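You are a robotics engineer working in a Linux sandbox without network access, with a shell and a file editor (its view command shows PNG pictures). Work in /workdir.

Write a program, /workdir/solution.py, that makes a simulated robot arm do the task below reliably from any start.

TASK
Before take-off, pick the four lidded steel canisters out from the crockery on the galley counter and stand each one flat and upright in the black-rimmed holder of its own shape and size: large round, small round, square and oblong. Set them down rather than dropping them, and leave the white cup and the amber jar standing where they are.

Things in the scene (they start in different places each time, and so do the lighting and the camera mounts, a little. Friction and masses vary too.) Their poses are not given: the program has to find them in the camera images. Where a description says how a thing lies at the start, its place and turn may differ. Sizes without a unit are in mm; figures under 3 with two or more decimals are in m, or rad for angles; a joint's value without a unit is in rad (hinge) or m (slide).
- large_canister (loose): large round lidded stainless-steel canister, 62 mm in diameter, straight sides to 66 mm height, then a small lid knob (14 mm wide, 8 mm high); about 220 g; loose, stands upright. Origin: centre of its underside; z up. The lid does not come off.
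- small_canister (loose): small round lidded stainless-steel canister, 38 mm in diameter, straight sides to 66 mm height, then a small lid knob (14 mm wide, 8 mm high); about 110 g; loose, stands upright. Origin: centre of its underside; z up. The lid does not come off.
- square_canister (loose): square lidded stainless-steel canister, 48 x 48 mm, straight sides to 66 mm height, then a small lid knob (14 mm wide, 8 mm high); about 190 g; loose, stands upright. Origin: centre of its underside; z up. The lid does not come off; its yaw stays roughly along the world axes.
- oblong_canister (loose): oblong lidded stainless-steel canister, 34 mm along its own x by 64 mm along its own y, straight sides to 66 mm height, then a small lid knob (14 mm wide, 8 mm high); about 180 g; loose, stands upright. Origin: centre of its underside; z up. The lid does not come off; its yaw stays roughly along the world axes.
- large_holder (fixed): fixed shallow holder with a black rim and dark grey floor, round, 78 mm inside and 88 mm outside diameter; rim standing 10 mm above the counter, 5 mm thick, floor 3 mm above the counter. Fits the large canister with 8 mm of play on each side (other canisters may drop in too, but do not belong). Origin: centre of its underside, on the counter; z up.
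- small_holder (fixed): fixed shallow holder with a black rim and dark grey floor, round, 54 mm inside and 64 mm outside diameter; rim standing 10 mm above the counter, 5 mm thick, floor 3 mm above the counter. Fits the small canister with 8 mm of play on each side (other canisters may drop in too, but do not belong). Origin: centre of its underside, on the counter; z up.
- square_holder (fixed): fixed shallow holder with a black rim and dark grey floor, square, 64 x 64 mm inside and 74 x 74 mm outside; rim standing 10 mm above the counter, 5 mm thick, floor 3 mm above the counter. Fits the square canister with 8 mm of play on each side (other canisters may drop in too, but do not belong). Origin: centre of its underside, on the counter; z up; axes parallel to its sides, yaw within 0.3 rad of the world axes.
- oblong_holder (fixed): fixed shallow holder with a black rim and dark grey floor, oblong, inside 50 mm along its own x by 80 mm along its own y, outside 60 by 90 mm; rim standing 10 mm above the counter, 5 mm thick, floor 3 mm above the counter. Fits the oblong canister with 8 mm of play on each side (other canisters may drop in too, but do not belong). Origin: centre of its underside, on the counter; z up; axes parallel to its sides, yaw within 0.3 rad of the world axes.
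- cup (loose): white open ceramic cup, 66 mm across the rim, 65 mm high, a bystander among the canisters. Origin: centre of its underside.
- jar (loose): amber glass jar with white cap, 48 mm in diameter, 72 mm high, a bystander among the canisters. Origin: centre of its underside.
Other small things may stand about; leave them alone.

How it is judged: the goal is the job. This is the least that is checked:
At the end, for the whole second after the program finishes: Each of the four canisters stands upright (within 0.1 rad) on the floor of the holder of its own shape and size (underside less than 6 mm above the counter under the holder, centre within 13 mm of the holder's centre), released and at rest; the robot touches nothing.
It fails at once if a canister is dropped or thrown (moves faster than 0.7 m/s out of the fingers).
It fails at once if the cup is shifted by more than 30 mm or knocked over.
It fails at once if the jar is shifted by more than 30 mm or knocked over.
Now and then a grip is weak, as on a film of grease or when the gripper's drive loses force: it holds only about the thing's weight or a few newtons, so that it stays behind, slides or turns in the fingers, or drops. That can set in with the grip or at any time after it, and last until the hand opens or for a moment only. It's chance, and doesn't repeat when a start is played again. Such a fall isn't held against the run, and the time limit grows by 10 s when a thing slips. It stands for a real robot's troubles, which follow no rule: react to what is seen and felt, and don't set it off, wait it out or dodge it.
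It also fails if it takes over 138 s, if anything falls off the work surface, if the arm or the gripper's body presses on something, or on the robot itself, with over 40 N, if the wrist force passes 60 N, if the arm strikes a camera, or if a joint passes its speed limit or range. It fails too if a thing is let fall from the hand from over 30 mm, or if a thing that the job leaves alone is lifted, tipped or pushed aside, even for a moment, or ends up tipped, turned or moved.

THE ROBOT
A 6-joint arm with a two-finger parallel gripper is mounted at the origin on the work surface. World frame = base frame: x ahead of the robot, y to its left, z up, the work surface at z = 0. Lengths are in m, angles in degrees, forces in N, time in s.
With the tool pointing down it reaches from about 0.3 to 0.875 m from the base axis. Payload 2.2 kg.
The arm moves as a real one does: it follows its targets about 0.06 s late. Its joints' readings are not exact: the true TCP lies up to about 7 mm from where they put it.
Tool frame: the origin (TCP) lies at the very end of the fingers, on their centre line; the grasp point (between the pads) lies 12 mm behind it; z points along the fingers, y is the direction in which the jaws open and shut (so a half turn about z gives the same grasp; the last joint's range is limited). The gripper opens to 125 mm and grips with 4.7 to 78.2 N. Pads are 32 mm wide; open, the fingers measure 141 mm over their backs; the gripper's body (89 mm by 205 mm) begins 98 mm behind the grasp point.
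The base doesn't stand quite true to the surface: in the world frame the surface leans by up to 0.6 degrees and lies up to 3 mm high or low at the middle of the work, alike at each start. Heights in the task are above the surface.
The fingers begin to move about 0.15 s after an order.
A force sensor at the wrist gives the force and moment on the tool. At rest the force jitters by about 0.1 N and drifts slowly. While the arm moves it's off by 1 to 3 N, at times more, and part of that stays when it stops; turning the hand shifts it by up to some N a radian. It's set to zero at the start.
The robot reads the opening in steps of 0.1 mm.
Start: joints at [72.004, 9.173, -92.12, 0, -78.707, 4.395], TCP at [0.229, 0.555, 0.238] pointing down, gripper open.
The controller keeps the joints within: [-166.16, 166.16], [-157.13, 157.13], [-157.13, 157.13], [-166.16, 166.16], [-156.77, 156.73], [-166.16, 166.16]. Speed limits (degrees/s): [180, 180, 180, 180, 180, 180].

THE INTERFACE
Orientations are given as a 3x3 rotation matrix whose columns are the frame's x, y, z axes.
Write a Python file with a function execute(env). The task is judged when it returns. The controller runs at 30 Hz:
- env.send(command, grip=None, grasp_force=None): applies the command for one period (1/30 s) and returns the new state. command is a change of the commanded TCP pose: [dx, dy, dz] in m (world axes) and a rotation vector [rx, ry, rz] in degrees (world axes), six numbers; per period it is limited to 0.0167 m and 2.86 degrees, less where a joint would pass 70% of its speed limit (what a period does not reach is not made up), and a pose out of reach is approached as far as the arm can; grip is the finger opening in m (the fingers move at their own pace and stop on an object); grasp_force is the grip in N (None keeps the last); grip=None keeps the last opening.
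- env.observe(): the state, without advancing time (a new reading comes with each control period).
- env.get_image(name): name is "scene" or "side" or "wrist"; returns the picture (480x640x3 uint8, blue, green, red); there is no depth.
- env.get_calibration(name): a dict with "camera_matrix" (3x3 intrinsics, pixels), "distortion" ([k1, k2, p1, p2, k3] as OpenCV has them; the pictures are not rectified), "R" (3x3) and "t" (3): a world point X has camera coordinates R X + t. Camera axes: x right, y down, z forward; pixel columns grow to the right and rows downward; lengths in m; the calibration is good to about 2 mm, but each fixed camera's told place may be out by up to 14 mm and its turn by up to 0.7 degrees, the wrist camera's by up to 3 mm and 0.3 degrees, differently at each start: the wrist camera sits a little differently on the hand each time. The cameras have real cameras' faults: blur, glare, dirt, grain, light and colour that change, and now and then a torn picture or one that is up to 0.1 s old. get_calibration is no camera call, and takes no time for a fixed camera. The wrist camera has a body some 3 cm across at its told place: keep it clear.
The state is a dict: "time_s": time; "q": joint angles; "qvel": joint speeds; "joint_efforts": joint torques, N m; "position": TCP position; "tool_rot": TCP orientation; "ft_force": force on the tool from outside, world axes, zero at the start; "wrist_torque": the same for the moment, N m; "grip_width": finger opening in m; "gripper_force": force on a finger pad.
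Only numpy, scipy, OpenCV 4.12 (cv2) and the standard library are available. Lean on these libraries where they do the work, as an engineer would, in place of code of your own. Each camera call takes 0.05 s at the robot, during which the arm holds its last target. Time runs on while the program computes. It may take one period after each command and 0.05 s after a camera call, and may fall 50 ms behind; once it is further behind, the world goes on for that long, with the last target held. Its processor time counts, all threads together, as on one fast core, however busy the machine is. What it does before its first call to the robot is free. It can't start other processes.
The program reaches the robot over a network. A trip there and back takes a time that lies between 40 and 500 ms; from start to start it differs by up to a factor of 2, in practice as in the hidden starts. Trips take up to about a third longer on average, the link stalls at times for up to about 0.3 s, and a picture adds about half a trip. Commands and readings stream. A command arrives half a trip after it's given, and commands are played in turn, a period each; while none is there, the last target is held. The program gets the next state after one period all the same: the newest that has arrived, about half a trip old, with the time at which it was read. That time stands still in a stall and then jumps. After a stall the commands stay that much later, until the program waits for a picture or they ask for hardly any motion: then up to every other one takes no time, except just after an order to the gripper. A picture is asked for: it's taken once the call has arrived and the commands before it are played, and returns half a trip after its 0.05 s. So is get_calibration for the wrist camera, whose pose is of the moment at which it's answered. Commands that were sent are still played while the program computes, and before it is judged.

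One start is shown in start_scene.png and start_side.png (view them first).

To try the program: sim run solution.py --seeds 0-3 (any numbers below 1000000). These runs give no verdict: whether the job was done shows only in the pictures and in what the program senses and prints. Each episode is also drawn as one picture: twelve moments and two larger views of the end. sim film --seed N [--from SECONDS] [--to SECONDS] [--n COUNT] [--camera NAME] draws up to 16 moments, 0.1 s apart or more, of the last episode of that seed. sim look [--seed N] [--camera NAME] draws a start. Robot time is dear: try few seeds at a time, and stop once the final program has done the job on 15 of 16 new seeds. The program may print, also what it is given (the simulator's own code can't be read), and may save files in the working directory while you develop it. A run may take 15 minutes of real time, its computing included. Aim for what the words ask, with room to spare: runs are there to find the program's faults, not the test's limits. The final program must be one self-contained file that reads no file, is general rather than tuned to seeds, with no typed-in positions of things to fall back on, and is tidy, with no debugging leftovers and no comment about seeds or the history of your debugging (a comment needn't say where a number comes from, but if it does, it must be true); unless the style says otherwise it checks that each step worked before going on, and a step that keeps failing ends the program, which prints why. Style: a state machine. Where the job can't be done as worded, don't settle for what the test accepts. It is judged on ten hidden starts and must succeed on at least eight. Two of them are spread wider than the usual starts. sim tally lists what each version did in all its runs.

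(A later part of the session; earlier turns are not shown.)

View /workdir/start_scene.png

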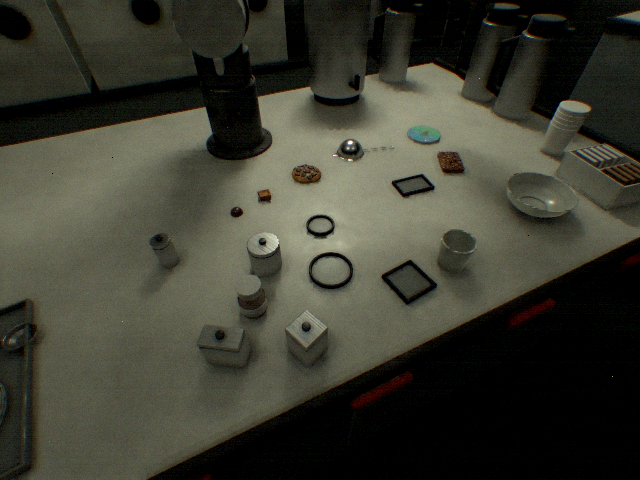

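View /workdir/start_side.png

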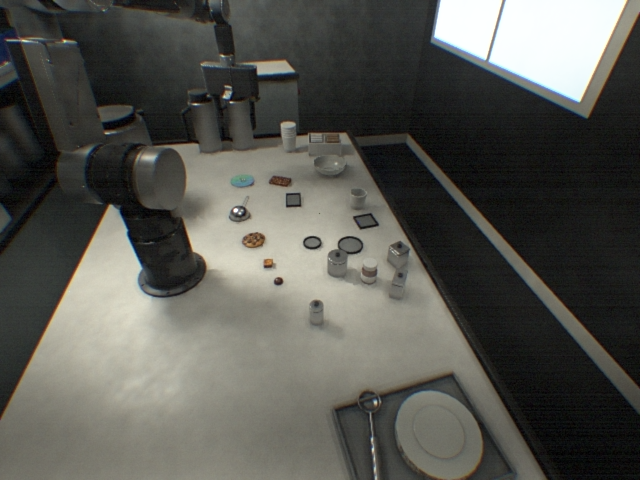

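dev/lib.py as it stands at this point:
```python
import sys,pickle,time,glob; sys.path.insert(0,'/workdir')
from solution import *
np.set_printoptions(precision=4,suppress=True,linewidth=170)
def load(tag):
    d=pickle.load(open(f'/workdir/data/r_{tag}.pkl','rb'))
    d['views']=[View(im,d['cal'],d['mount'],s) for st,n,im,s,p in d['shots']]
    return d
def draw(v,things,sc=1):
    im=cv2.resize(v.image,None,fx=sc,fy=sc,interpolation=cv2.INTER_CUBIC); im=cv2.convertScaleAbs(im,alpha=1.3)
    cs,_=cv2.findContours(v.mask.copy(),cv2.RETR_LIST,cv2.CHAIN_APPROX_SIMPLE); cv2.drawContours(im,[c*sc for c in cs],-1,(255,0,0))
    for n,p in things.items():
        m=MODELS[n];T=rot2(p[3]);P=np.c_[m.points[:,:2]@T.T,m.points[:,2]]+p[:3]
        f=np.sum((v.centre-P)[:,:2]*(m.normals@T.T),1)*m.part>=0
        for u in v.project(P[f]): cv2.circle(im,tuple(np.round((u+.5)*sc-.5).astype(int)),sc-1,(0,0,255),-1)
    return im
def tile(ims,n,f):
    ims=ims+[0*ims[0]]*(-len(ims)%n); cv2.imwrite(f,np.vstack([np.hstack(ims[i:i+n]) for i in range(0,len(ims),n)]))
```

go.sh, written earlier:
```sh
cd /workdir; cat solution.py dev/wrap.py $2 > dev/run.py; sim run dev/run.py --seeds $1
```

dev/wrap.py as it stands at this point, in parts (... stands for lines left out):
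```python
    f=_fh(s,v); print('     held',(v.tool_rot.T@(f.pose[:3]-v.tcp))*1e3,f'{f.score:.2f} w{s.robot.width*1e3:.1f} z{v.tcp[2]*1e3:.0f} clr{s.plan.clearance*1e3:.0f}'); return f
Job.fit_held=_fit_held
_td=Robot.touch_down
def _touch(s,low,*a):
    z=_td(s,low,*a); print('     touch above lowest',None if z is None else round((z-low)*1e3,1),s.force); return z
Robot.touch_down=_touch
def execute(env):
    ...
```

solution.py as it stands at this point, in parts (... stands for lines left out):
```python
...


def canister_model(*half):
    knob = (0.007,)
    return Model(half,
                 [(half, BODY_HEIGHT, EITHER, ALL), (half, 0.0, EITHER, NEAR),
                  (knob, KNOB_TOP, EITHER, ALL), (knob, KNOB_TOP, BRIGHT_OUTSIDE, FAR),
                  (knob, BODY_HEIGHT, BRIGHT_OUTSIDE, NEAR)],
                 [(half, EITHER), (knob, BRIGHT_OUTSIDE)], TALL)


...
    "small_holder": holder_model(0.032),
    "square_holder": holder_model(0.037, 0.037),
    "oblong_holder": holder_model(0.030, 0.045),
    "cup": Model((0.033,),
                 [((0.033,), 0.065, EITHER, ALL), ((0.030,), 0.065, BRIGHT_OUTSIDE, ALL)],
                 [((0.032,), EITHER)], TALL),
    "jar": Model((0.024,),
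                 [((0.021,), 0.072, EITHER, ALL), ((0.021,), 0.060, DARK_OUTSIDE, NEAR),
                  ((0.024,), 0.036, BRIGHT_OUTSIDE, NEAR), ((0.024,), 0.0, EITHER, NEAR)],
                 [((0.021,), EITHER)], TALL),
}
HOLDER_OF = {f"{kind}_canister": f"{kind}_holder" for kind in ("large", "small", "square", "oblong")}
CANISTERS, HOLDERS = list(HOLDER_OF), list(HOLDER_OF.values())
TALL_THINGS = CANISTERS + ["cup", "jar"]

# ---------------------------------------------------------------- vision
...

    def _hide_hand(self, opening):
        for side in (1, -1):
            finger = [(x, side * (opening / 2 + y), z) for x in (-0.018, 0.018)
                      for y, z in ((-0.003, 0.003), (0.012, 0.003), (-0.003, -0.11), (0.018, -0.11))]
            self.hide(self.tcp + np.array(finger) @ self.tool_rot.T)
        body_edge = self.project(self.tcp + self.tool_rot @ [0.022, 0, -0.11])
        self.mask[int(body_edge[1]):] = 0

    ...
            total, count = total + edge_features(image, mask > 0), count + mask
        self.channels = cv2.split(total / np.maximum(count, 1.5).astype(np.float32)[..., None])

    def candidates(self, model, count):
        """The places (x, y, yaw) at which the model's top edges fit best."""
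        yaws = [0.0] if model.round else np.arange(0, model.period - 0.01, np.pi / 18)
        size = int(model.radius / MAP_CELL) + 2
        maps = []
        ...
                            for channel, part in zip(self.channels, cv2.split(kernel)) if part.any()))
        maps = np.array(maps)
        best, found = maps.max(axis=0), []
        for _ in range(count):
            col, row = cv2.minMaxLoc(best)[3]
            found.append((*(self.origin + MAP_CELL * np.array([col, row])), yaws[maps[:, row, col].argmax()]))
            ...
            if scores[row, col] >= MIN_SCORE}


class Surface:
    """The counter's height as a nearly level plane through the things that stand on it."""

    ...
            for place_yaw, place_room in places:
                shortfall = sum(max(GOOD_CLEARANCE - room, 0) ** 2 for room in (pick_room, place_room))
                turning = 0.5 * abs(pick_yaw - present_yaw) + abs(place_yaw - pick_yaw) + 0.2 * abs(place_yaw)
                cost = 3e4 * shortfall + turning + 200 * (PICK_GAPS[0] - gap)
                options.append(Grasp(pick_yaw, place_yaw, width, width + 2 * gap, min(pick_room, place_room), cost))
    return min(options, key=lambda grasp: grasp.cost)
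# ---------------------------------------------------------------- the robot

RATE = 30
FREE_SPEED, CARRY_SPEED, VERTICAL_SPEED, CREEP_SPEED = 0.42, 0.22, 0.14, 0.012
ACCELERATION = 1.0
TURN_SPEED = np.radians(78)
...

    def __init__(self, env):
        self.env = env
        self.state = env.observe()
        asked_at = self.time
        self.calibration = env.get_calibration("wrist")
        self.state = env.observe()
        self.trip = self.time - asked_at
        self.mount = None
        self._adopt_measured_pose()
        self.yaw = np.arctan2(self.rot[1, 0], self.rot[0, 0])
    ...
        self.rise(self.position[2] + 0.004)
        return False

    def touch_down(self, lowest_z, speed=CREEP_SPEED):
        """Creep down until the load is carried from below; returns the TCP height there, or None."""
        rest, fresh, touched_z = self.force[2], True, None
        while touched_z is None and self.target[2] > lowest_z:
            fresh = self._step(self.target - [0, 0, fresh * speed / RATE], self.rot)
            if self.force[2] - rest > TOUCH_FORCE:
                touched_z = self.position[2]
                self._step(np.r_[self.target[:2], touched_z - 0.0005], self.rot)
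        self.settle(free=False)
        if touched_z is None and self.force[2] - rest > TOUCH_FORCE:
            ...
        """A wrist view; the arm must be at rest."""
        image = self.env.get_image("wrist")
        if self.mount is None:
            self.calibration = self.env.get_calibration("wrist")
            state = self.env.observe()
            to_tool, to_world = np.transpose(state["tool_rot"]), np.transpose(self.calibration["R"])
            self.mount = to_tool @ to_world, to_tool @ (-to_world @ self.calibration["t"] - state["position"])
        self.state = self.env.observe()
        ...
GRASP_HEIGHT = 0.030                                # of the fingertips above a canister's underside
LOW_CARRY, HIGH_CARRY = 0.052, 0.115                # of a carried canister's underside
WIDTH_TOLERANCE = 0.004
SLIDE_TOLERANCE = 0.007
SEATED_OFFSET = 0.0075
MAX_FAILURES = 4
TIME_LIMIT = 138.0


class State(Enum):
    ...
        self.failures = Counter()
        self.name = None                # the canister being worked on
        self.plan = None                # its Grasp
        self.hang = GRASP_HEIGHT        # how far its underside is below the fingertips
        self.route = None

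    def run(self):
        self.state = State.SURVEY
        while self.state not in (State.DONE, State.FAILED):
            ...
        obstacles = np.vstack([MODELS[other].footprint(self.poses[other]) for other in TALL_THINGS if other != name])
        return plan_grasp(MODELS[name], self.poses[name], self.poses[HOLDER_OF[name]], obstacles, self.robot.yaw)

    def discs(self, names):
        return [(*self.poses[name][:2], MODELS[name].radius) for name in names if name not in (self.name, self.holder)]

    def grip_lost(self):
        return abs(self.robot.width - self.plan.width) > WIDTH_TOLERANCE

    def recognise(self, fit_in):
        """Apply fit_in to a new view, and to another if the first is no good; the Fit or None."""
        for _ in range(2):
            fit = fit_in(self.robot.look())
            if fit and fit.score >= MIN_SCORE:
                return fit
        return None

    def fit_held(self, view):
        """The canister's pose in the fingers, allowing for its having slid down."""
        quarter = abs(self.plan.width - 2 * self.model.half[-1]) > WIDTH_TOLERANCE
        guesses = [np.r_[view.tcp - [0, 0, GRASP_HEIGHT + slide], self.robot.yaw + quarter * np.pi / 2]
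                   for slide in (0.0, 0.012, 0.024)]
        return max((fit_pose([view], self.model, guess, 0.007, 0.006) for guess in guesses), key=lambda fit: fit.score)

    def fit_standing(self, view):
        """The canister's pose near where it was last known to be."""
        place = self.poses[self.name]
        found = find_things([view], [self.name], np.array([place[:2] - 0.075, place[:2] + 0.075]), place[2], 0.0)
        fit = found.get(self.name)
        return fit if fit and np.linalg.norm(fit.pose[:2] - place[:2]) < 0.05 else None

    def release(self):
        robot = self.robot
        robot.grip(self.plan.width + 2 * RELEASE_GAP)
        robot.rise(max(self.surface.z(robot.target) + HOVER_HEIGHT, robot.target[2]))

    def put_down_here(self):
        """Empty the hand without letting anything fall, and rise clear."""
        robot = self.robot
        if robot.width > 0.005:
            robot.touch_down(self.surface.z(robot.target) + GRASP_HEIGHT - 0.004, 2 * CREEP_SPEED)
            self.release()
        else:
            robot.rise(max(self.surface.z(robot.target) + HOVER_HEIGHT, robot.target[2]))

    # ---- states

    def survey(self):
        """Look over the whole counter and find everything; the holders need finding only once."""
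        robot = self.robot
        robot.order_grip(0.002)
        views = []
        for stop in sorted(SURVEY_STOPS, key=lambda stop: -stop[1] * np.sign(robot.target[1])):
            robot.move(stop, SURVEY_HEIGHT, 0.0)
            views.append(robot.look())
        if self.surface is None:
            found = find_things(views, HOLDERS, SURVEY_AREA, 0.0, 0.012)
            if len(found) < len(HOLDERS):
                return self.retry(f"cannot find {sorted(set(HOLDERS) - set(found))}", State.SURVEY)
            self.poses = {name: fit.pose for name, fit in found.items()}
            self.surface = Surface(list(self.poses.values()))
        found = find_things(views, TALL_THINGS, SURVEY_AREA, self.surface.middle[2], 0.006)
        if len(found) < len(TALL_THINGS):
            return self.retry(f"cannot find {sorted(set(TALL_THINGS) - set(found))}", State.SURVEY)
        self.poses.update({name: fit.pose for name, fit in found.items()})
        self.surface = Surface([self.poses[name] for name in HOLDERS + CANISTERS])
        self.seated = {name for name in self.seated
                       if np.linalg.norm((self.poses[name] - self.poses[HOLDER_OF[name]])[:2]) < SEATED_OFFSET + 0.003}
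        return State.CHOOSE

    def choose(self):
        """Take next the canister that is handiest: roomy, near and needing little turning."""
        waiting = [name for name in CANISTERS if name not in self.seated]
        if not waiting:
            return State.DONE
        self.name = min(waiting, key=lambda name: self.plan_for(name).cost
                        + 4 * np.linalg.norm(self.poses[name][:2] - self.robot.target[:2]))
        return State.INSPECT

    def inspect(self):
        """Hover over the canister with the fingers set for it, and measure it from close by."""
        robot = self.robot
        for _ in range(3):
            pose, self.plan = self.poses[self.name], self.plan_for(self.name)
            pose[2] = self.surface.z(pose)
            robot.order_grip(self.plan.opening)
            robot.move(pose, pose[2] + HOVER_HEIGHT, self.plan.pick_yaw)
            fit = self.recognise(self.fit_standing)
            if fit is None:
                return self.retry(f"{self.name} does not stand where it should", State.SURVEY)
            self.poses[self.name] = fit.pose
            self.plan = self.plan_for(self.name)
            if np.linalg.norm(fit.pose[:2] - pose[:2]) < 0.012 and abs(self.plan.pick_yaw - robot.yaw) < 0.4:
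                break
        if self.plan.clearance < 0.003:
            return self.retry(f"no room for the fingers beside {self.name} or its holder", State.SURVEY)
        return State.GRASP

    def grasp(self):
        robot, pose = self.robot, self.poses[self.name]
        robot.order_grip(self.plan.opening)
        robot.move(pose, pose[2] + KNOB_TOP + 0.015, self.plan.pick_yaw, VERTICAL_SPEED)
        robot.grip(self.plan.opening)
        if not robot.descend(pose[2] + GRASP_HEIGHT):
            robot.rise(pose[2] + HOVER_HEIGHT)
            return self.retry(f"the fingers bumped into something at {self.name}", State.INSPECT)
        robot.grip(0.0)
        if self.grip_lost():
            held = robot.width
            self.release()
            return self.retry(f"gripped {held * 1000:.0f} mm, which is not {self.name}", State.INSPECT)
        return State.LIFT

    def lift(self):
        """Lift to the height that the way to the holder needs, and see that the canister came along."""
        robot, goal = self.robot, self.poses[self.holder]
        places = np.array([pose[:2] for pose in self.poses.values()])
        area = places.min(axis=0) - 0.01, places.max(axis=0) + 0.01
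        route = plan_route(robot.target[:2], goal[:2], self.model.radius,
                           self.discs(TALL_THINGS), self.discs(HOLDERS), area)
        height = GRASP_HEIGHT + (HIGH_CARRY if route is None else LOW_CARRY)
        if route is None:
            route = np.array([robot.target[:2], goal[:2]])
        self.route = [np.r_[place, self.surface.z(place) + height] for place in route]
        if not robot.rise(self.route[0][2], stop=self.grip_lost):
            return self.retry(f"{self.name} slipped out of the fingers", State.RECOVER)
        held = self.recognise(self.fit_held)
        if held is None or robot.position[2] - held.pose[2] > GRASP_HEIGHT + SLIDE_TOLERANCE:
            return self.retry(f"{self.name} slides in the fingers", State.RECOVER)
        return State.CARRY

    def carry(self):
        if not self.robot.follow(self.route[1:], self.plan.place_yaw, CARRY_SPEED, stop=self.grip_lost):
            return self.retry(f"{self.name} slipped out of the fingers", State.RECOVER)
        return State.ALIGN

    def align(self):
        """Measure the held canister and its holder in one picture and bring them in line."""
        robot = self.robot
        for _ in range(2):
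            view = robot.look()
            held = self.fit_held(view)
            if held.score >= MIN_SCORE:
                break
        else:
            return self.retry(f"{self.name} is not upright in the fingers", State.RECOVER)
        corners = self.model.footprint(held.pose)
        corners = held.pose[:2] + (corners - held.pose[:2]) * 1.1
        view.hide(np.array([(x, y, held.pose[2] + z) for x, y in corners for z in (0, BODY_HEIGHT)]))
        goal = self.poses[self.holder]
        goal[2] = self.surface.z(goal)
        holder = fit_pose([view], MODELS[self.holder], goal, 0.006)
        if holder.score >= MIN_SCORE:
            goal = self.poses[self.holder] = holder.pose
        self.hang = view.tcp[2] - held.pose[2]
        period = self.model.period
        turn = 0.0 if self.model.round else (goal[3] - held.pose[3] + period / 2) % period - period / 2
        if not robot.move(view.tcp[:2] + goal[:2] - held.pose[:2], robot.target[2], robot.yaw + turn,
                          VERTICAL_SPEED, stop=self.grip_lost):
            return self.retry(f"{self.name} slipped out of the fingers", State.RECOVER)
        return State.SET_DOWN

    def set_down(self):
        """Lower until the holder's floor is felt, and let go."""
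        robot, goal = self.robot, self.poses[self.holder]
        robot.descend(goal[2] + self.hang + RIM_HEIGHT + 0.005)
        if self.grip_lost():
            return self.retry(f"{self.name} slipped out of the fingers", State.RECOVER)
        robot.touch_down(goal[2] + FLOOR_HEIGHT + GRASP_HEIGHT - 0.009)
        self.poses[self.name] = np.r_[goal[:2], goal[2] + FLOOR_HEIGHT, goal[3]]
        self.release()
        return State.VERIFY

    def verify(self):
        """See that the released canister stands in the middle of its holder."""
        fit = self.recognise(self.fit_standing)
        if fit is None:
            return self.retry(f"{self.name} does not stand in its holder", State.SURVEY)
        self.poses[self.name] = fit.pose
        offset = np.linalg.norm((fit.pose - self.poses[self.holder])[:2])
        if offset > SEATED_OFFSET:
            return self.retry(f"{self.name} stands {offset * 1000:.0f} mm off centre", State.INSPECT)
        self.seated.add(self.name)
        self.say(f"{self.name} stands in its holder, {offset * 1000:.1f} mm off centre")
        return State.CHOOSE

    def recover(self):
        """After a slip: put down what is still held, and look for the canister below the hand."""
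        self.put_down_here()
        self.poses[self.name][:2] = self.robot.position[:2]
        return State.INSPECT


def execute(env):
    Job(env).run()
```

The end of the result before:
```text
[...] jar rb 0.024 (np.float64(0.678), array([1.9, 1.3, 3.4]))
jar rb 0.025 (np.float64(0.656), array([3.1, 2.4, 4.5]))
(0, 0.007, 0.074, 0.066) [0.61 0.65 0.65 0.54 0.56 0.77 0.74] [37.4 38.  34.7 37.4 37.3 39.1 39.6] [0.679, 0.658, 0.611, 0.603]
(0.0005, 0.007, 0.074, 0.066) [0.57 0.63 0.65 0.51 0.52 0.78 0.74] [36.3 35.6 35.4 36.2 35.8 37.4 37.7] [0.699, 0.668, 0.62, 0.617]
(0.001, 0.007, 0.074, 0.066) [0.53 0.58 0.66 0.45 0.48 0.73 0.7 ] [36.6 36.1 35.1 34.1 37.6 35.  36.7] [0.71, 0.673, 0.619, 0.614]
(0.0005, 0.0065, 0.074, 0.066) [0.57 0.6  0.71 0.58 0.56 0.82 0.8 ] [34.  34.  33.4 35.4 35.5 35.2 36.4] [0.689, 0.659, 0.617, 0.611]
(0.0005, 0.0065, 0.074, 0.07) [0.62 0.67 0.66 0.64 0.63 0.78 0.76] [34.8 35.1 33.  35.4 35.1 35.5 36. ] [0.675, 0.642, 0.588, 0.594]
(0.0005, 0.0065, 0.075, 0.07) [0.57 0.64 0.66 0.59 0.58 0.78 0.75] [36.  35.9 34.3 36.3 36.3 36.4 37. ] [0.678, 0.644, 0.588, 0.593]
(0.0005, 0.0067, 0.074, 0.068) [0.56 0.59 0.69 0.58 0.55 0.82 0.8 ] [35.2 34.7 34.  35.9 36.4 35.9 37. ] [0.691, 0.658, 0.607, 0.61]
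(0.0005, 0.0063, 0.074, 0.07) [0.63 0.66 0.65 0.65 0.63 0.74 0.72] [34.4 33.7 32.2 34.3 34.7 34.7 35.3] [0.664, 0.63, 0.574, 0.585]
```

```bash
cd /workdir; cat > dev/ed1.py <<'E'
s=open('solution.py').read()
def rep(a,b):
    global s
    assert s.count(a)==1,(s.count(a),a); s=s.replace(a,b)
def between(a,b,new):
    global s
    i=s.index(a); j=s.index(b,i); s=s[:i]+new+s[j:]
rep('''    knob = (0.007,)
    return Model(half,
                 [(half, BODY_HEIGHT, EITHER, ALL), (half''','''    lid, knob = tuple(h - 0.0005 for h in half), (0.0065,)
    return Model(half,
                 [(lid, BODY_HEIGHT, EITHER, ALL), (half''')
rep("[(half, EITHER), (knob, BRIGHT_OUTSIDE)], TALL)","[(lid, EITHER), (knob, BRIGHT_OUTSIDE)], TALL)")
between('    "cup": Model','}\nHOLDER_OF','''    "cup": Model((0.033,),
                 [((0.0315,), 0.065, EITHER, ALL), ((0.0285,), 0.065, BRIGHT_OUTSIDE, ALL),
                  ((0.024,), 0.0, EITHER, NEAR)],
                 [((0.031,), EITHER), ((0.028,), BRIGHT_OUTSIDE)], TALL),
    "jar": Model((0.024,),
                 [((0.021,), 0.072, EITHER, ALL), ((0.021,), 0.058, DARK_OUTSIDE, NEAR),
                  ((0.024,), 0.036, BRIGHT_OUTSIDE, NEAR), ((0.024,), 0.005, EITHER, NEAR)],
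                 [((0.021,), EITHER), ((0.022,), DARK_OUTSIDE)], TALL),
''')
rep('TALL_THINGS = CANISTERS + ["cup", "jar"]','BYSTANDERS = ["cup", "jar"]\nTALL_THINGS = CANISTERS + BYSTANDERS')
rep("((-0.003, 0.003), (0.012, 0.003), (-0.003, -0.11), (0.018, -0.11))]","((-0.001, 0.002), (0.012, 0.002), (0.002, -0.11), (0.018, -0.11))]")
rep("for x in (-0.018, 0.018)","for x in (-0.016, 0.017)")
rep("[0.022, 0, -0.11]","[0.019, 0, -0.11]")
between("    def candidates","        yaws = [0.0]",'''    def candidates(self, model, count, taken):
        """The places (x, y, yaw) outside the taken discs at which the model's top edges fit best."""
''')
between("        for _ in range(count):","class Surface",'''        for x, y, radius in taken:
            self._rule_out(best, (x, y), radius + 0.010)
        for _ in range(count):
            col, row = cv2.minMaxLoc(best)[3]
            place = self.origin + MAP_CELL * np.array([col, row])
            found.append((*place, yaws[maps[:, row, col].argmax()]))
            self._rule_out(best, place, 0.015)
        return found

    def _rule_out(self, scores, place, radius):
        centre = np.round((place - self.origin) / MAP_CELL).astype(int)
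        cv2.circle(scores, centre.tolist(), int(radius / MAP_CELL), -1e9, -1)


def find_things(views, names, area, surface_z, height_reach, taken=(), tries=8):
    """Search an area for things of one height class; each gets a site of its own. Returns their Fits."""
    plan = PlanView(views, area, surface_z + MODELS[names[0]].search_height)
    sites, fits = [], {}
    for row, name in enumerate(names):
        for x, y, yaw in plan.candidates(MODELS[name], tries, taken):
            fit = fit_pose(views, MODELS[name], (x, y, surface_z, yaw), 0.004, height_reach)
            col = next((i for i, site in enumerate(sites) if np.linalg.norm(site - fit.pose[:2]) < 0.025), None)
            if col is None:
                col = len(sites)
                sites.append(fit.pose[:2])
            if (row, col) not in fits or fit.score > fits[row, col].score:
                fits[row, col] = fit
    scores = np.zeros((len(names), len(sites)))
    for cell, fit in fits.items():
        scores[cell] = fit.score
    return {names[row]: fits[row, col] for row, col in zip(*linear_sum_assignment(-scores))
            if scores[row, col] >= MIN_SCORE}


''')
rep("cost = 3e4 * shortfall + turning + 200 * (PICK_GAPS[0] - gap)","cost = 3e4 * shortfall + turning + 200 * (PICK_GAPS[0] - gap) + 30 * width")
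rep("FREE_SPEED, CARRY_SPEED, VERTICAL_SPEED, CREEP_SPEED = 0.42, 0.22, 0.14, 0.012","FREE_SPEED, CARRY_SPEED, VERTICAL_SPEED = 0.42, 0.20, 0.14\nOVERTRAVEL = 0.002                                  # allowed between a touch and the arm's stopping")
between("        self.state = env.observe()\n        asked_at","        self.mount = None",'''        times = []
        for _ in range(3):
            self.calibration = env.get_calibration("wrist")
            self.state = env.observe()
            times.append(self.time)
        self.trip = np.diff(times).min()
        self.creep_speed = np.clip(OVERTRAVEL / (self.trip + 0.1), 0.005, 0.012)
''')
rep("def touch_down(self, lowest_z, speed=CREEP_SPEED):","def touch_down(self, lowest_z, pace=1.0):")
rep("fresh * speed / RATE","fresh * pace * self.creep_speed / RATE")
rep("touched_z - 0.0005","touched_z")
rep('''            self.calibration = self.env.get_calibration("wrist")
            state = self.env.observe()
''','''            self.calibration = self.env.get_calibration("wrist")
            state = self.env.observe()
''')
rep("SLIDE_TOLERANCE = 0.007","EMPTY_WIDTH = 0.005\nSLIDE_TOLERANCE = 0.005\nSETTLING_TOLERANCE = 0.005                          # how far a canister may shift on release")
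rep("TIME_LIMIT = 138.0\n","")
rep("        self.hang = GRASP_HEIGHT        # how far its underside is below the fingertips\n","        self.gripped_depth = None       # how far below the fingertips it looked when gripped\n        self.slide = 0.0                # how far it has slid down since\n")
between("    def discs(self","    def grip_lost",'''    def discs(self, names):
        return [(*self.poses[name][:2], MODELS[name].radius) for name in names]

    def others(self, names):
        return self.discs(name for name in names if name not in (self.name, self.holder))

''')
between("    def recognise","def execute",'''    def recognise(self, fit_in):
        """Apply fit_in to a new view, and to another if the first is no good; the Fit or None."""
        for _ in range(2):
            self.view = self.robot.look()
            fit = fit_in(self.view)
            if fit and fit.score >= MIN_SCORE:
                return fit
        return None

    def fit_held(self, view):
        """The canister's pose in the fingers, allowing for its having slid down."""
        quarter = abs(self.plan.width - 2 * self.model.half[-1]) > WIDTH_TOLERANCE
        guesses = [np.r_[view.tcp - [0, 0, GRASP_HEIGHT + slide], self.robot.yaw + quarter * np.pi / 2]
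                   for slide in (0.002, 0.014, 0.026)]
        return max((fit_pose([view], self.model, guess, 0.007, 0.006) for guess in guesses), key=lambda fit: fit.score)

    def check_held(self):
        """Look at the held canister and note how far it has slid; its pose, or None if it is not upright."""
        held = self.recognise(self.fit_held)
        if held is None:
            return None
        depth = self.view.tcp[2] - held.pose[2]
        if self.gripped_depth is None:
            self.gripped_depth = depth
        self.slide = depth - self.gripped_depth
        return held.pose

    def fit_standing(self, view):
        """The canister's pose in the neighbourhood of where it was last known to be."""
        place = self.poses[self.name]
        area = np.array([place[:2] - 0.12, place[:2] + 0.12])
        return find_things([view], [self.name], area, place[2], 0.0, self.others(TALL_THINGS), 4).get(self.name)

    def update_holder(self, canister_pose):
        """Refine the holder's pose from the part of it that the canister leaves visible in the last view."""
        corners = canister_pose[:2] + 1.1 * (self.model.footprint(canister_pose) - canister_pose[:2])
        self.view.hide(np.array([(x, y, canister_pose[2] + z) for x, y in corners for z in (0, BODY_HEIGHT)]))
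        guess = self.poses[self.holder]
        guess[2] = self.surface.z(guess)
        fit = fit_pose([self.view], MODELS[self.holder], guess, 0.006)
        if fit.score >= MIN_SCORE:
            self.poses[self.holder] = fit.pose
        return self.poses[self.holder]

    def rise_clear(self):
        robot = self.robot
        robot.rise(max(self.surface.z(robot.target) + HOVER_HEIGHT, robot.target[2]))

    def release(self):
        self.robot.grip(self.plan.width + 2 * RELEASE_GAP)
        self.rise_clear()

    def put_down_here(self):
        """Empty the hand without letting anything fall, and rise clear."""
        robot, surface_z = self.robot, self.surface.z(self.robot.target)
        robot.grip(0.0)
        if robot.width > EMPTY_WIDTH:
            robot.descend(min(robot.target[2], surface_z + KNOB_TOP + RIM_HEIGHT))
            robot.touch_down(surface_z + GRASP_HEIGHT - 0.004, pace=1.7)
            self.release()
        else:
            self.rise_clear()

    # ---- states

    def survey(self):
        """Look over the whole counter and find everything; the holders need finding only once."""
        robot = self.robot
        robot.order_grip(0.002)
        views = []
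        for stop in sorted(SURVEY_STOPS, key=lambda stop: -stop[1] * np.sign(robot.target[1])):
            robot.move(stop, SURVEY_HEIGHT, 0.0)
            views.append(robot.look())
        for names in (CANISTERS, BYSTANDERS) if self.surface else (HOLDERS, CANISTERS, BYSTANDERS):
            surface_z, height_reach = (self.surface.middle[2], 0.006) if self.surface else (0.0, 0.012)
            taken = self.discs(CANISTERS) if names is BYSTANDERS else ()
            found = find_things(views, names, SURVEY_AREA, surface_z, height_reach, taken)
            if len(found) < len(names):
                return self.retry(f"cannot find {', '.join(sorted(set(names) - set(found)))}", State.SURVEY)
            self.poses.update({name: fit.pose for name, fit in found.items()})
            if self.surface is None or names is BYSTANDERS and self.name is None:
                self.surface = Surface(list(self.poses.values()))
        self.seated = {name for name in self.seated
                       if np.linalg.norm((self.poses[name] - self.poses[HOLDER_OF[name]])[:2]) < SEATED_OFFSET}
        return State.CHOOSE

    def choose(self):
        """Take next the canister that is handiest: roomy, near and needing little turning."""
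        waiting = [name for name in CANISTERS if name not in self.seated]
        if not waiting:
            return State.DONE
        self.name = min(waiting, key=lambda name: self.plan_for(name).cost
                        + 4 * np.linalg.norm(self.poses[name][:2] - self.robot.target[:2]))
        return State.INSPECT

    def inspect(self):
        """Hover over the canister with the fingers set for it, and measure it from close by."""
        robot = self.robot
        for _ in range(3):
            pose, self.plan = self.poses[self.name], self.plan_for(self.name)
            pose[2] = self.surface.z(pose)
            robot.order_grip(self.plan.opening)
            robot.move(pose, pose[2] + HOVER_HEIGHT, self.plan.pick_yaw)
            fit = self.recognise(self.fit_standing)
            if fit is None:
                break
            self.poses[self.name] = fit.pose
            self.plan = self.plan_for(self.name)
            if np.linalg.norm(fit.pose[:2] - pose[:2]) < 0.012 and abs(self.plan.pick_yaw - robot.yaw) < 0.4:
                if self.plan.clearance < 0.003:
                    return self.retry(f"no room for the fingers beside {self.name} or its holder", State.SURVEY)
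                return State.GRASP
        return self.retry(f"{self.name} does not stand where it should", State.SURVEY)

    def grasp(self):
        """Go down round the canister, close, and check its width and its look in the fingers."""
        robot, pose = self.robot, self.poses[self.name]
        robot.order_grip(self.plan.opening)
        robot.move(pose, pose[2] + KNOB_TOP + 0.015, self.plan.pick_yaw, VERTICAL_SPEED)
        robot.grip(self.plan.opening)
        if not robot.descend(pose[2] + GRASP_HEIGHT):
            self.rise_clear()
            return self.retry(f"the fingers bumped into something at {self.name}", State.INSPECT)
        robot.grip(0.0)
        self.gripped_depth = None
        if self.grip_lost() or self.check_held() is None:
            width = robot.width
            robot.grip(self.plan.opening)
            self.rise_clear()
            return self.retry(f"what is gripped ({width * 1000:.0f} mm) is not {self.name} upright", State.INSPECT)
        return State.LIFT

    def lift(self):
        """Lift to the height that the way to the holder needs, and see that the canister came along."""
        robot, goal = self.robot, self.poses[self.holder]
        places = np.array([pose[:2] for pose in self.poses.values()])
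        area = places.min(axis=0) - 0.01, places.max(axis=0) + 0.01
        route = plan_route(robot.target[:2], goal[:2], self.model.radius,
                           self.others(TALL_THINGS), self.others(HOLDERS), area)
        height = GRASP_HEIGHT + (HIGH_CARRY if route is None else LOW_CARRY)
        if route is None:
            route = np.linspace(robot.target[:2], goal[:2], 40)
        self.route = np.array([np.r_[place, self.surface.z(place) + height] for place in route])
        if not robot.rise(self.route[0, 2], stop=self.grip_lost):
            return self.retry(f"{self.name} slipped out of the fingers", State.RECOVER)
        if self.check_held() is None or self.slide > SLIDE_TOLERANCE:
            return self.retry(f"{self.name} slides in the fingers", State.RECOVER)
        return State.CARRY

    def carry(self):
        robot = self.robot
        if robot.follow(self.route[1:], self.plan.place_yaw, CARRY_SPEED, stop=self.grip_lost):
            return State.ALIGN
        robot.grip(0.0)
        if robot.width > EMPTY_WIDTH:       # still caught by its knob: the holder is a safe place for it
            passed = np.linalg.norm(self.route - robot.target, axis=1).argmin()
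            robot.follow(self.route[passed:] + [0, 0, RIM_HEIGHT], self.plan.place_yaw, CARRY_SPEED / 2)
        return self.retry(f"{self.name} slipped out of the fingers", State.RECOVER)

    def align(self):
        """Measure the held canister and its holder in one picture and bring them in line."""
        robot, held = self.robot, self.check_held()
        if held is None:
            return self.retry(f"{self.name} is not upright in the fingers", State.RECOVER)
        goal, period = self.update_holder(held), self.model.period
        turn = 0.0 if self.model.round else (goal[3] - held[3] + period / 2) % period - period / 2
        if not robot.move(self.view.tcp[:2] + goal[:2] - held[:2], robot.target[2], robot.yaw + turn,
                          VERTICAL_SPEED, stop=self.grip_lost):
            return self.retry(f"{self.name} slipped out of the fingers", State.RECOVER)
        return State.SET_DOWN

    def set_down(self):
        """Lower until the holder's floor is felt, and let go."""
        robot, goal = self.robot, self.poses[self.holder]
        clear = robot.descend(goal[2] + GRASP_HEIGHT + self.slide + RIM_HEIGHT + 0.004)
        if self.grip_lost():
            return self.retry(f"{self.name} slipped out of the fingers", State.RECOVER)
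        robot.touch_down(goal[2] + FLOOR_HEIGHT + GRASP_HEIGHT - 0.008)
        self.poses[self.name] = goal + [0, 0, FLOOR_HEIGHT, 0]
        self.release()
        return State.VERIFY

    def verify(self):
        """See that the released canister has not tipped and stands in the middle of its holder."""
        put_at, fit = self.poses[self.name], self.recognise(self.fit_standing)
        if fit is None:
            return self.retry(f"{self.name} does not stand in its holder", State.SURVEY)
        self.poses[self.name] = fit.pose
        shift = np.linalg.norm((fit.pose - put_at)[:2])
        offset = np.linalg.norm((fit.pose - self.update_holder(fit.pose))[:2])
        if shift > SETTLING_TOLERANCE or offset > SEATED_OFFSET:
            return self.retry(f"{self.name} shifted {shift * 1000:.0f} mm and is {offset * 1000:.0f} mm off centre",
                              State.INSPECT)
        self.seated.add(self.name)
        self.say(f"{self.name} stands in its holder, {offset * 1000:.1f} mm off centre")
        return State.CHOOSE

    def recover(self):
        """After a slip: put down what is still held, and look for the canister below the hand."""
        self.put_down_here()
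        self.poses[self.name][:2] = self.robot.position[:2]
        return State.INSPECT


''')
s=s.replace("clear = robot.descend(goal","robot.descend(goal")
rep("        self.route = None\n","        self.route = None\n        self.view = None                # the latest close view\n")
open('solution.py','w').write(s)
E
python3 dev/ed1.py; sed -i 's/def _touch(s,low,\*a):/def _touch(s,low,**a):/; s/_td(s,low,\*a)/_td(s,low,**a)/' dev/wrap.py
cat >> dev/wrap.py <<'E'
_uh=Job.update_holder
def _upd(s,c):
    a=s.poses[s.holder].copy(); b=_uh(s,c); print('     holder moved',(b-a)[[0,1,3]]*[1e3,1e3,57],'score %.2f share %.2f'%(fit_pose([s.view],MODELS[s.holder],b,.001).score,s.view.match(MODELS[s.holder],b,np.zeros((1,4)))[1])); return b
Job.update_holder=_upd
E
cat > dev/t4.py <<'E'
from lib import *
import solution as S
for f in sorted(glob.glob('/workdir/data/r_*.pkl')):
    tag=f[-10:-4]
    if len(sys.argv)>1 and tag not in sys.argv: continue
    d=load(tag);V=d['views'][:6];t=time.process_time()
    H=find_things(V,HOLDERS,SURVEY_AREA,0,.012);z=np.mean([h.pose[2] for h in H.values()])
    C=find_things(V,CANISTERS,SURVEY_AREA,z,.006);tk=[(*f.pose[:2],MODELS[n].radius) for n,f in C.items()]
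    B=find_things(V,BYSTANDERS,SURVEY_AREA,z,.006,tk);t=time.process_time()-t
    A={**H,**C,**B};out=[]
    P={TALL:PlanView(V,SURVEY_AREA,z+TALL),FLAT:PlanView(V,SURVEY_AREA,FLAT)}
    for n,m in MODELS.items():
        if n not in A: out.append(n+' MISSING');continue
        c=P[m.search_height].candidates(m,8,tk if n in BYSTANDERS else ())
        r=[fit_pose(V,m,(x,y,z,a),.004,.006) for x,y,a in c];ok=[np.linalg.norm(f.pose[:2]-A[n].pose[:2])<.01 for f in r]
        out.append(f"{n[:2]}#{ok.index(True) if any(ok) else -1} {A[n].score:.2f}/{max(f.score for f,o in zip(r,ok) if not o):.2f}")
    print(tag,f'{t:.1f}s',' | '.join(out))
E
python3 dev/t4.py; sh dev/go.sh 1-4
```

```text
951295 5.2s la#0 0.65/0.46 | sm#0 0.59/0.46 | sq#0 0.57/0.35 | ob#0 0.54/0.40 | la#0 0.89/0.29 | sm#0 0.80/0.41 | sq#0 0.80/0.41 | ob#0 0.78/0.45 | cu#0 0.69/0.44 | ja#0 0.63/0.13
b3fea5 4.4s la#0 0.69/0.46 | sm#0 0.67/0.45 | sq#0 0.61/0.38 | ob#0 0.62/0.37 | la#0 0.92/0.31 | sm#0 0.86/0.45 | sq#0 0.82/0.44 | ob#0 0.82/0.48 | cu#0 0.71/0.42 | ja#0 0.72/0.30
efcd04 4.8s la#0 0.70/0.50 | sm#0 0.69/0.47 | sq#0 0.61/0.38 | ob#0 0.67/0.40 | la#0 0.92/0.31 | sm#0 0.85/0.66 | sq#0 0.82/0.46 | ob#0 0.82/0.47 | cu#0 0.74/0.37 | ja#0 0.73/0.31
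seed 1: ran (65.38 s, 3.46 s of it while the program computed)
  peaks (forces smoothed over 0.04 s; joint_speed as a share of its limit): {'wrist_N': 12.81, 'joint_speed': 0.29}
  printed:
         find {'lader': '422 3 -3.0 0.00 s0.89', 'smder': '680 -115 -7.0 0.00 s0.79', 'sqder': '697 2 -4.9 0.25 s0.81', 'obder': '562 -208 -7.6 2.89 s0.78'}
         find {'later': '565 25 -3.1 0.00 s0.66', 'smter': '431 180 -3.4 0.00 s0.59', 'sqter': '460 -174 -4.0 0.02 s0.58', 'obter': '510 -314 -5.2 2.93 s0.55'}
         find {'cucup': '476 255 -1.2 0.00 s0.69', 'jajar': '621 237 -2.6 0.00 s0.63'}
         find {'obter': '509 -315 -6.1 2.88 s0.56'}
         held [-4.  -1.6 40.1] 0.65 w64.0 z25 clr62
         held [-2.5 -1.7 37.3] 0.73 w64.0 z77 clr62
         held [-2.5 -1.9 37.5] 0.71 w64.0 z76 clr62
         holder moved [-0.9 -0.1  0.3] score 0.71 share 0.48
         touch above lowest 8.7 [-0.5  0.1 -1.3]
         find {'obter': '564 -208 -2.7 2.91 s0.59'}
         holder moved [-0.3 -0.2  0. ] score 0.56 share 0.50
    [  25.0 s] oblong_canister stands in its holder, 3.3 mm off centre
         find {'sqter': '459 -174 -4.8 0.02 s0.65'}
         held [-5.4 -1.6 39.9] 0.56 w47.9 z26 clr66
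         held [-2.3 -2.1 34.1] 0.62 w47.9 z78 clr66
         held [-2.1 -2.4 34.5] 0.57 w47.9 z76 clr66
         holder moved [-2.4 -2.3 -0.3] score 0.59 share 0.44
         touch above lowest 8.9 [ 0.1 -0.1 -2.2]
         find {'sqter': '695 -0 -2.1 0.26 s0.66'}
         holder moved [ 0.7 -4.5  1.8] score 0.53 share 0.62
    [  38.2 s] square_canister stands in its holder, 5.0 mm off centre
         find {'later': '564 24 -4.1 0.00 s0.54'}
         held [-1.3 -2.8 34.1] 0.63 w61.6 z27 clr83
         held [-1.2 -2.7 34.1] 0.64 w61.6 z79 clr83
         held [-0.9 -2.8 33.5] 0.62 w61.6 z78 clr83
         holder moved [-0.8 -1.2  0. ] score 0.61 share 0.51
         touch above lowest 8.3 [-0.4 -0.2 -0.7]
         find {'later': '422 2 -0.3 0.00 s0.62'}
         holder moved [0.3 0.2 0. ] score 0.66 share 0.56
    [  50.2 s] large_canister stands in its holder, 0.5 mm off centre
         find {'smter': '430 180 -2.1 0.00 s0.60'}
         held [-4.9 -2.  39.4] 0.55 w37.4 z29 clr22
         held [-3.2 -2.4 36.2] 0.57 w37.4 z80 clr22
         held [-2.7 -2.1 36.2] 0.56 w37.4 z76 clr22
         holder moved [-2.8 -3.4  0. ] score 0.63 share 0.53
         touch above lowest 10.5 [-0.1 -0.4 -1.2]
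         find {'smter': '679 -118 -2.9 0.00 s0.66'}
         holder moved [ 3.  -1.9  0. ] score 0.56 share 0.67
    [  64.0 s] small_canister stands in its holder, 3.0 mm off centre
    [  64.0 s] all four canisters stand in their holders
    saved 9c40ef trip 0.075
seed 2: ran (75.78 s, 3.21 s of it while the program computed)
  peaks (forces smoothed over 0.04 s; joint_speed as a share of its limit): {'wrist_N': 8.02, 'joint_speed': 0.61}
  printed:
         find {'lader': '398 233 -6.3 0.00 s0.92', 'smder': '572 -187 -8.3 0.00 s0.87', 'sqder': '607 138 -6.0 -0.05 s0.81', 'obder': '560 -350 -9.0 -0.03 s0.82'}
         find {'later': '425 -67 -4.0 0.00 s0.70', 'smter': '536 289 -3.3 0.00 s0.67', 'sqter': '483 72 -2.9 1.14 s0.61', 'obter': '459 339 -4.4 0.49 s0.62'}
         find {'cucup': '577 -78 -4.0 0.00 s0.70', 'jajar': '429 -251 -6.4 0.00 s0.72'}
         find {'later': '424 -66 -5.7 0.00 s0.65'}
         held [-1.3  0.3 33.9] 0.68 w61.6 z25 clr49
         held [-1.5  0.3 34.5] 0.71 w61.6 z77 clr49
         held [-1.6  0.3 34.5] 0.55 w61.6 z78 clr49
         holder moved [ 0.4 -1.7  0. ] score 0.68 share 0.53
         touch above lowest 8.2 [-0.  -0.3 -2.1]
         find {'later': '399 231 -1.1 0.00 s0.62'}
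         holder moved [ 0.4 -1.   0. ] score 0.72 share 0.55
    [  27.9 s] large_canister stands in its holder, 1.3 mm off centre
         find {'smter': '537 288 -4.2 0.00 s0.66'}
         held [-2.1  0.4 35.6] 0.62 w37.6 z26 clr33
         held [-2.3  0.3 35.8] 0.59 w37.6 z79 clr33
         held [-2.5  0.3 35.9] 0.65 w37.6 z75 clr33
         holder moved [-1.8  0.3  0. ] score 0.73 share 0.53
         touch above lowest 8.9 [-0.4 -0.5 -1.7]
         find {'smter': '572 -187 -3.6 0.00 s0.63'}
         holder moved [ 0.4 -0.3  0. ] score 0.61 share 0.66
    [  43.6 s] small_canister stands in its holder, 1.3 mm off centre
         find {'sqter': '482 74 -5.1 1.14 s0.66'}
         held [-2.   0.7 35.6] 0.55 w47.9 z25 clr108
         held [-1.6  0.5 34.9] 0.54 w47.9 z77 clr108
         held [-1.2  0.5 34.3] 0.59 w47.9 z77 clr108
         holder moved [ 0.  -3.   0.4] score 0.76 share 0.46
         touch above lowest 8.0 [-0.2 -0.2 -2.5]
         find {'sqter': '609 135 -2.1 -0.04 s0.71'}
         holder moved [ 0.4 -0.7  0.3] score 0.75 share 0.69
    [  56.3 s] square_canister stands in its holder, 1.8 mm off centre
         find {'obter': '462 340 -3.7 0.48 s0.63'}
         held [-4.1  0.7 37.1] 0.54 w33.9 z27 clr52
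         held [-2.8  0.3 41.8] 0.61 w33.9 z79 clr52
         held [-3.1  0.1 41.1] 0.67 w33.9 z74 clr52
         holder moved [1.6 3.9 0.7] score 0.75 share 0.41
         touch above lowest 16.0 [ 0.   0.1 -1.4]
         find {'obter': '562 -349 -4.4 -0.04 s0.63'}
         holder moved [ 0.5 -0.2 -0.7] score 0.71 share 0.64
    [  74.3 s] oblong_canister stands in its holder, 2.4 mm off centre
    [  74.3 s] all four canisters stand in their holders
    saved f05bf5 trip 0.083
seed 3: ran (71.91 s, 3.4 s of it while the program computed)
  peaks (forces smoothed over 0.04 s; joint_speed as a share of its limit): {'wrist_N': 10.78, 'joint_speed': 0.3}
  printed:
         find {'lader': '377 349 1.1 0.00 s0.91', 'smder': '514 264 -4.1 0.00 s0.85', 'sqder': '526 -206 -8.3 0.09 s0.82', 'obder': '660 -96 -6.7 2.99 s0.81'}
         find {'later': '636 247 -1.1 0.00 s0.69', 'smter': '579 46 -1.5 0.00 s0.69', 'sqter': '403 134 -5.6 0.34 s0.62', 'obter': '569 -341 -5.1 -0.02 s0.66'}
         find {'cucup': '531 -38 -2.3 0.00 s0.74', 'jajar': '437 -248 -4.8 0.00 s0.73'}
         find {'obter': '566 -343 -6.6 -0.02 s0.72'}
         held [-2.4  0.3 37.1] 0.77 w64.0 z24 clr87
         held [-2.3  0.4 36.8] 0.77 w64.0 z76 clr87
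         held [-2.5  0.6 37.6] 0.72 w64.0 z76 clr87
         holder moved [ 0.3 -5.6  0. ] score 0.81 share 0.50
         touch above lowest 8.1 [ 0.3 -0.1 -2.4]
         find {'obter': '664 -100 -1.8 2.99 s0.68'}
         holder moved [0.2 0.2 0. ] score 0.83 share 0.50
    [  27.6 s] oblong_canister stands in its holder, 3.0 mm off centre
         find {'smter': '578 44 -3.6 0.00 s0.71'}
         held [-1.7 -0.2 35.3] 0.65 w37.4 z27 clr20
         held [-1.9 -0.2 35.5] 0.69 w37.4 z79 clr20
         held [-1.9 -0.  35.6] 0.70 w37.4 z79 clr20
         holder moved [ 0.9 -1.8  0. ] score 0.75 share 0.56
         touch above lowest 7.8 [ 0.4 -0.2 -0.7]
         find {'smter': '516 264 1.1 0.00 s0.70'}
         holder moved [-0.3 -0.3  0. ] score 0.73 share 0.64
    [  41.1 s] small_canister stands in its holder, 2.8 mm off centre
         find {'later': '637 244 -2.2 0.00 s0.64'}
         held [-0.9 -0.4 34.9] 0.73 w61.6 z28 clr81
         held [-0.9 -0.4 34.9] 0.73 w61.6 z81 clr81
         held [-0.5 -0.4 34.4] 0.62 w61.6 z80 clr81
         holder moved [0.4 0.2 0. ] score 0.79 share 0.51
         touch above lowest 8.7 [ 0.1 -0.4 -0.4]
         find {'later': '377 350 1.8 0.00 s0.65'}
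         holder moved [-0.3  0.   0. ] score 0.77 share 0.55
    [  55.2 s] large_canister stands in its holder, 1.1 mm off centre
         find {'sqter': '405 132 -2.8 0.33 s0.68'}
         held [ 0.5 -0.  32.9] 0.74 w47.9 z27 clr53
         held [ 0.5 -0.1 32.4] 0.72 w47.9 z79 clr53
         held [-0.2 -0.1 34.2] 0.62 w47.9 z76 clr53
         holder moved [-0.9 -3.3 -0.7] score 0.82 share 0.43
         touch above lowest 9.0 [ 0.2  0.1 -1.6]
         find {'sqter': '527 -210 -2.5 0.08 s0.68'}
         holder moved [ 0.2 -0.6  0.8] score 0.69 share 0.70
    [  70.4 s] square_canister stands in its holder, 1.5 mm off centre
    [  70.4 s] all four canisters stand in their holders
    saved 75e431 trip 0.1
seed 4: ran (105.48 s, 3.81 s of it while the program computed)
  peaks (forces smoothed over 0.04 s; joint_speed as a share of its limit): {'wrist_N': 11.01, 'joint_speed': 0.51}
  printed:
         find {'lader': '442 273 -7.1 0.00 s0.84', 'smder': '377 -209 -8.3 0.00 s0.91', 'sqder': '426 136 -7.1 0.27 s0.86', 'obder': '642 17 -9.0 2.98 s0.75'}
         find {'later': '577 -144 -7.2 0.00 s0.69', 'smter': '510 201 -3.7 0.00 s0.65', 'sqter': '565 -344 -8.4 0.02 s0.63', 'obter': '585 210 -4.2 2.87 s0.60'}
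         find {'cucup': '669 -154 -9.0 0.00 s0.75', 'jajar': '480 39 -4.9 0.00 s0.65'}
         find {'sqter': '563 -345 -8.9 0.07 s0.62'}
         held [-3.9  0.5 37.9] 0.67 w48.0 z22 clr42
         held [-2.3  0.2 34.7] 0.77 w48.0 z74 clr42
         held [-3.9  0.5 38. ] 0.69 w48.0 z75 clr42
         holder moved [ 3.6 -0.6  0.5] score 0.71 share 0.51
         touch above lowest 8.8 [ 0.1  0.1 -0.4]
         find {'sqter': '437 139 -3.0 0.29 s0.57'}
         holder moved [-3.2 -0.8 -0.3] score 0.73 share 0.44
    [  32.1 s] VERIFY failed: square_canister shifted 9 mm and is 12 mm off centre
         find {'sqter': '431 137 -6.0 0.20 s0.60'}
         held [-2.2  0.4 36.2] 0.73 w49.4 z24 clr35
         held [-0.4  0.4 32.3] 0.73 w49.4 z76 clr35
         held [-1.   0.  33.6] 0.68 w49.4 z76 clr35
         holder moved [-1.2 -0.6  0. ] score 0.74 share 0.44
         touch above lowest 5.1 [-0.   0.1 -0.4]
         find {'sqter': '434 137 -3.0 0.31 s0.46'}
         holder moved [0.6 0.6 0. ] score 0.76 share 0.55
    [  44.3 s] VERIFY failed: square_canister shifted 10 mm and is 9 mm off centre
         find {'sqter': '426 134 -6.0 0.31 s0.67'}
         held [-4.   0.7 37. ] 0.68 w48.0 z25 clr35
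         held [-1.8  0.4 32.9] 0.69 w48.0 z76 clr35
         held [-1.6  0.3 32.8] 0.69 w48.0 z76 clr35
         holder moved [-0.7 -0.6  0.3] score 0.76 share 0.46
         touch above lowest 5.8 [ 0.4 -0.   0.1]
         find {'sqter': '426 135 -3.0 0.25 s0.62'}
         holder moved [0.7 0.5 0. ] score 0.68 share 0.62
    [  56.3 s] square_canister stands in its holder, 0.9 mm off centre
         find {'smter': '511 201 -5.7 0.00 s0.58'}
         held [-4.5  0.4 40.5] 0.77 w37.4 z25 clr31
         held [-2.7  0.1 36.9] 0.77 w37.4 z77 clr31
         held [-2.9  0.1 37.7] 0.68 w37.4 z74 clr31
         holder moved [-0.2  1.4  0. ] score 0.69 share 0.55
         touch above lowest 9.4 [ 0.2 -0.  -1.5]
         find {'smter': '380 -208 -4.9 0.00 s0.61'}
         holder moved [0.3 0.5 0. ] score 0.70 share 0.64
    [  72.6 s] small_canister stands in its holder, 2.5 mm off centre
         find {'later': '576 -146 -7.8 0.00 s0.54'}
         held [-1.9  0.2 36.8] 0.66 w61.6 z23 clr41
         held [-0.8 -0.1 34.5] 0.68 w61.6 z75 clr41
         held [-1.4 -0.2 41.9] 0.70 w61.6 z77 clr41
         holder moved [ 0.4 -2.1  0. ] score 0.64 share 0.51
         touch above lowest 14.0 [ 0.2  0.2 -2.7]
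         find {'later': '445 272 -2.2 0.00 s0.55'}
         holder moved [-0.3 -0.1  0. ] score 0.66 share 0.54
    [  89.1 s] large_canister stands in its holder, 3.2 mm off centre
         find {'obter': '587 208 -5.8 2.87 s0.74'}
         held [-0.8 -0.2 33.9] 0.67 w33.9 z25 clr82
         held [-1.1 -0.1 34.3] 0.72 w33.9 z77 clr82
         held [-1.7  0.2 35.8] 0.61 w33.9 z74 clr82
         holder moved [ 4.1 -4.6  1.4] score 0.67 share 0.39
         touch above lowest 9.4 [ 0.3 -0.4 -2.5]
         find {'obter': '645 14 -4.0 2.99 s0.69'}
         holder moved [0. 0. 0.] score 0.64 share 0.65
    [ 103.9 s] oblong_canister stands in its holder, 1.5 mm off centre
    [ 103.9 s] all four canisters stand in their holders
    saved dee9a7 trip 0.142
seed 1 drawn, picture: /workdir/pics/film_13_1.png
seed 2 drawn, picture: /workdir/pics/film_13_2.png
seed 3 drawn, picture: /workdir/pics/film_13_3.png
seed 4 drawn, picture: /workdir/pics/film_13_4.png
4 run
```

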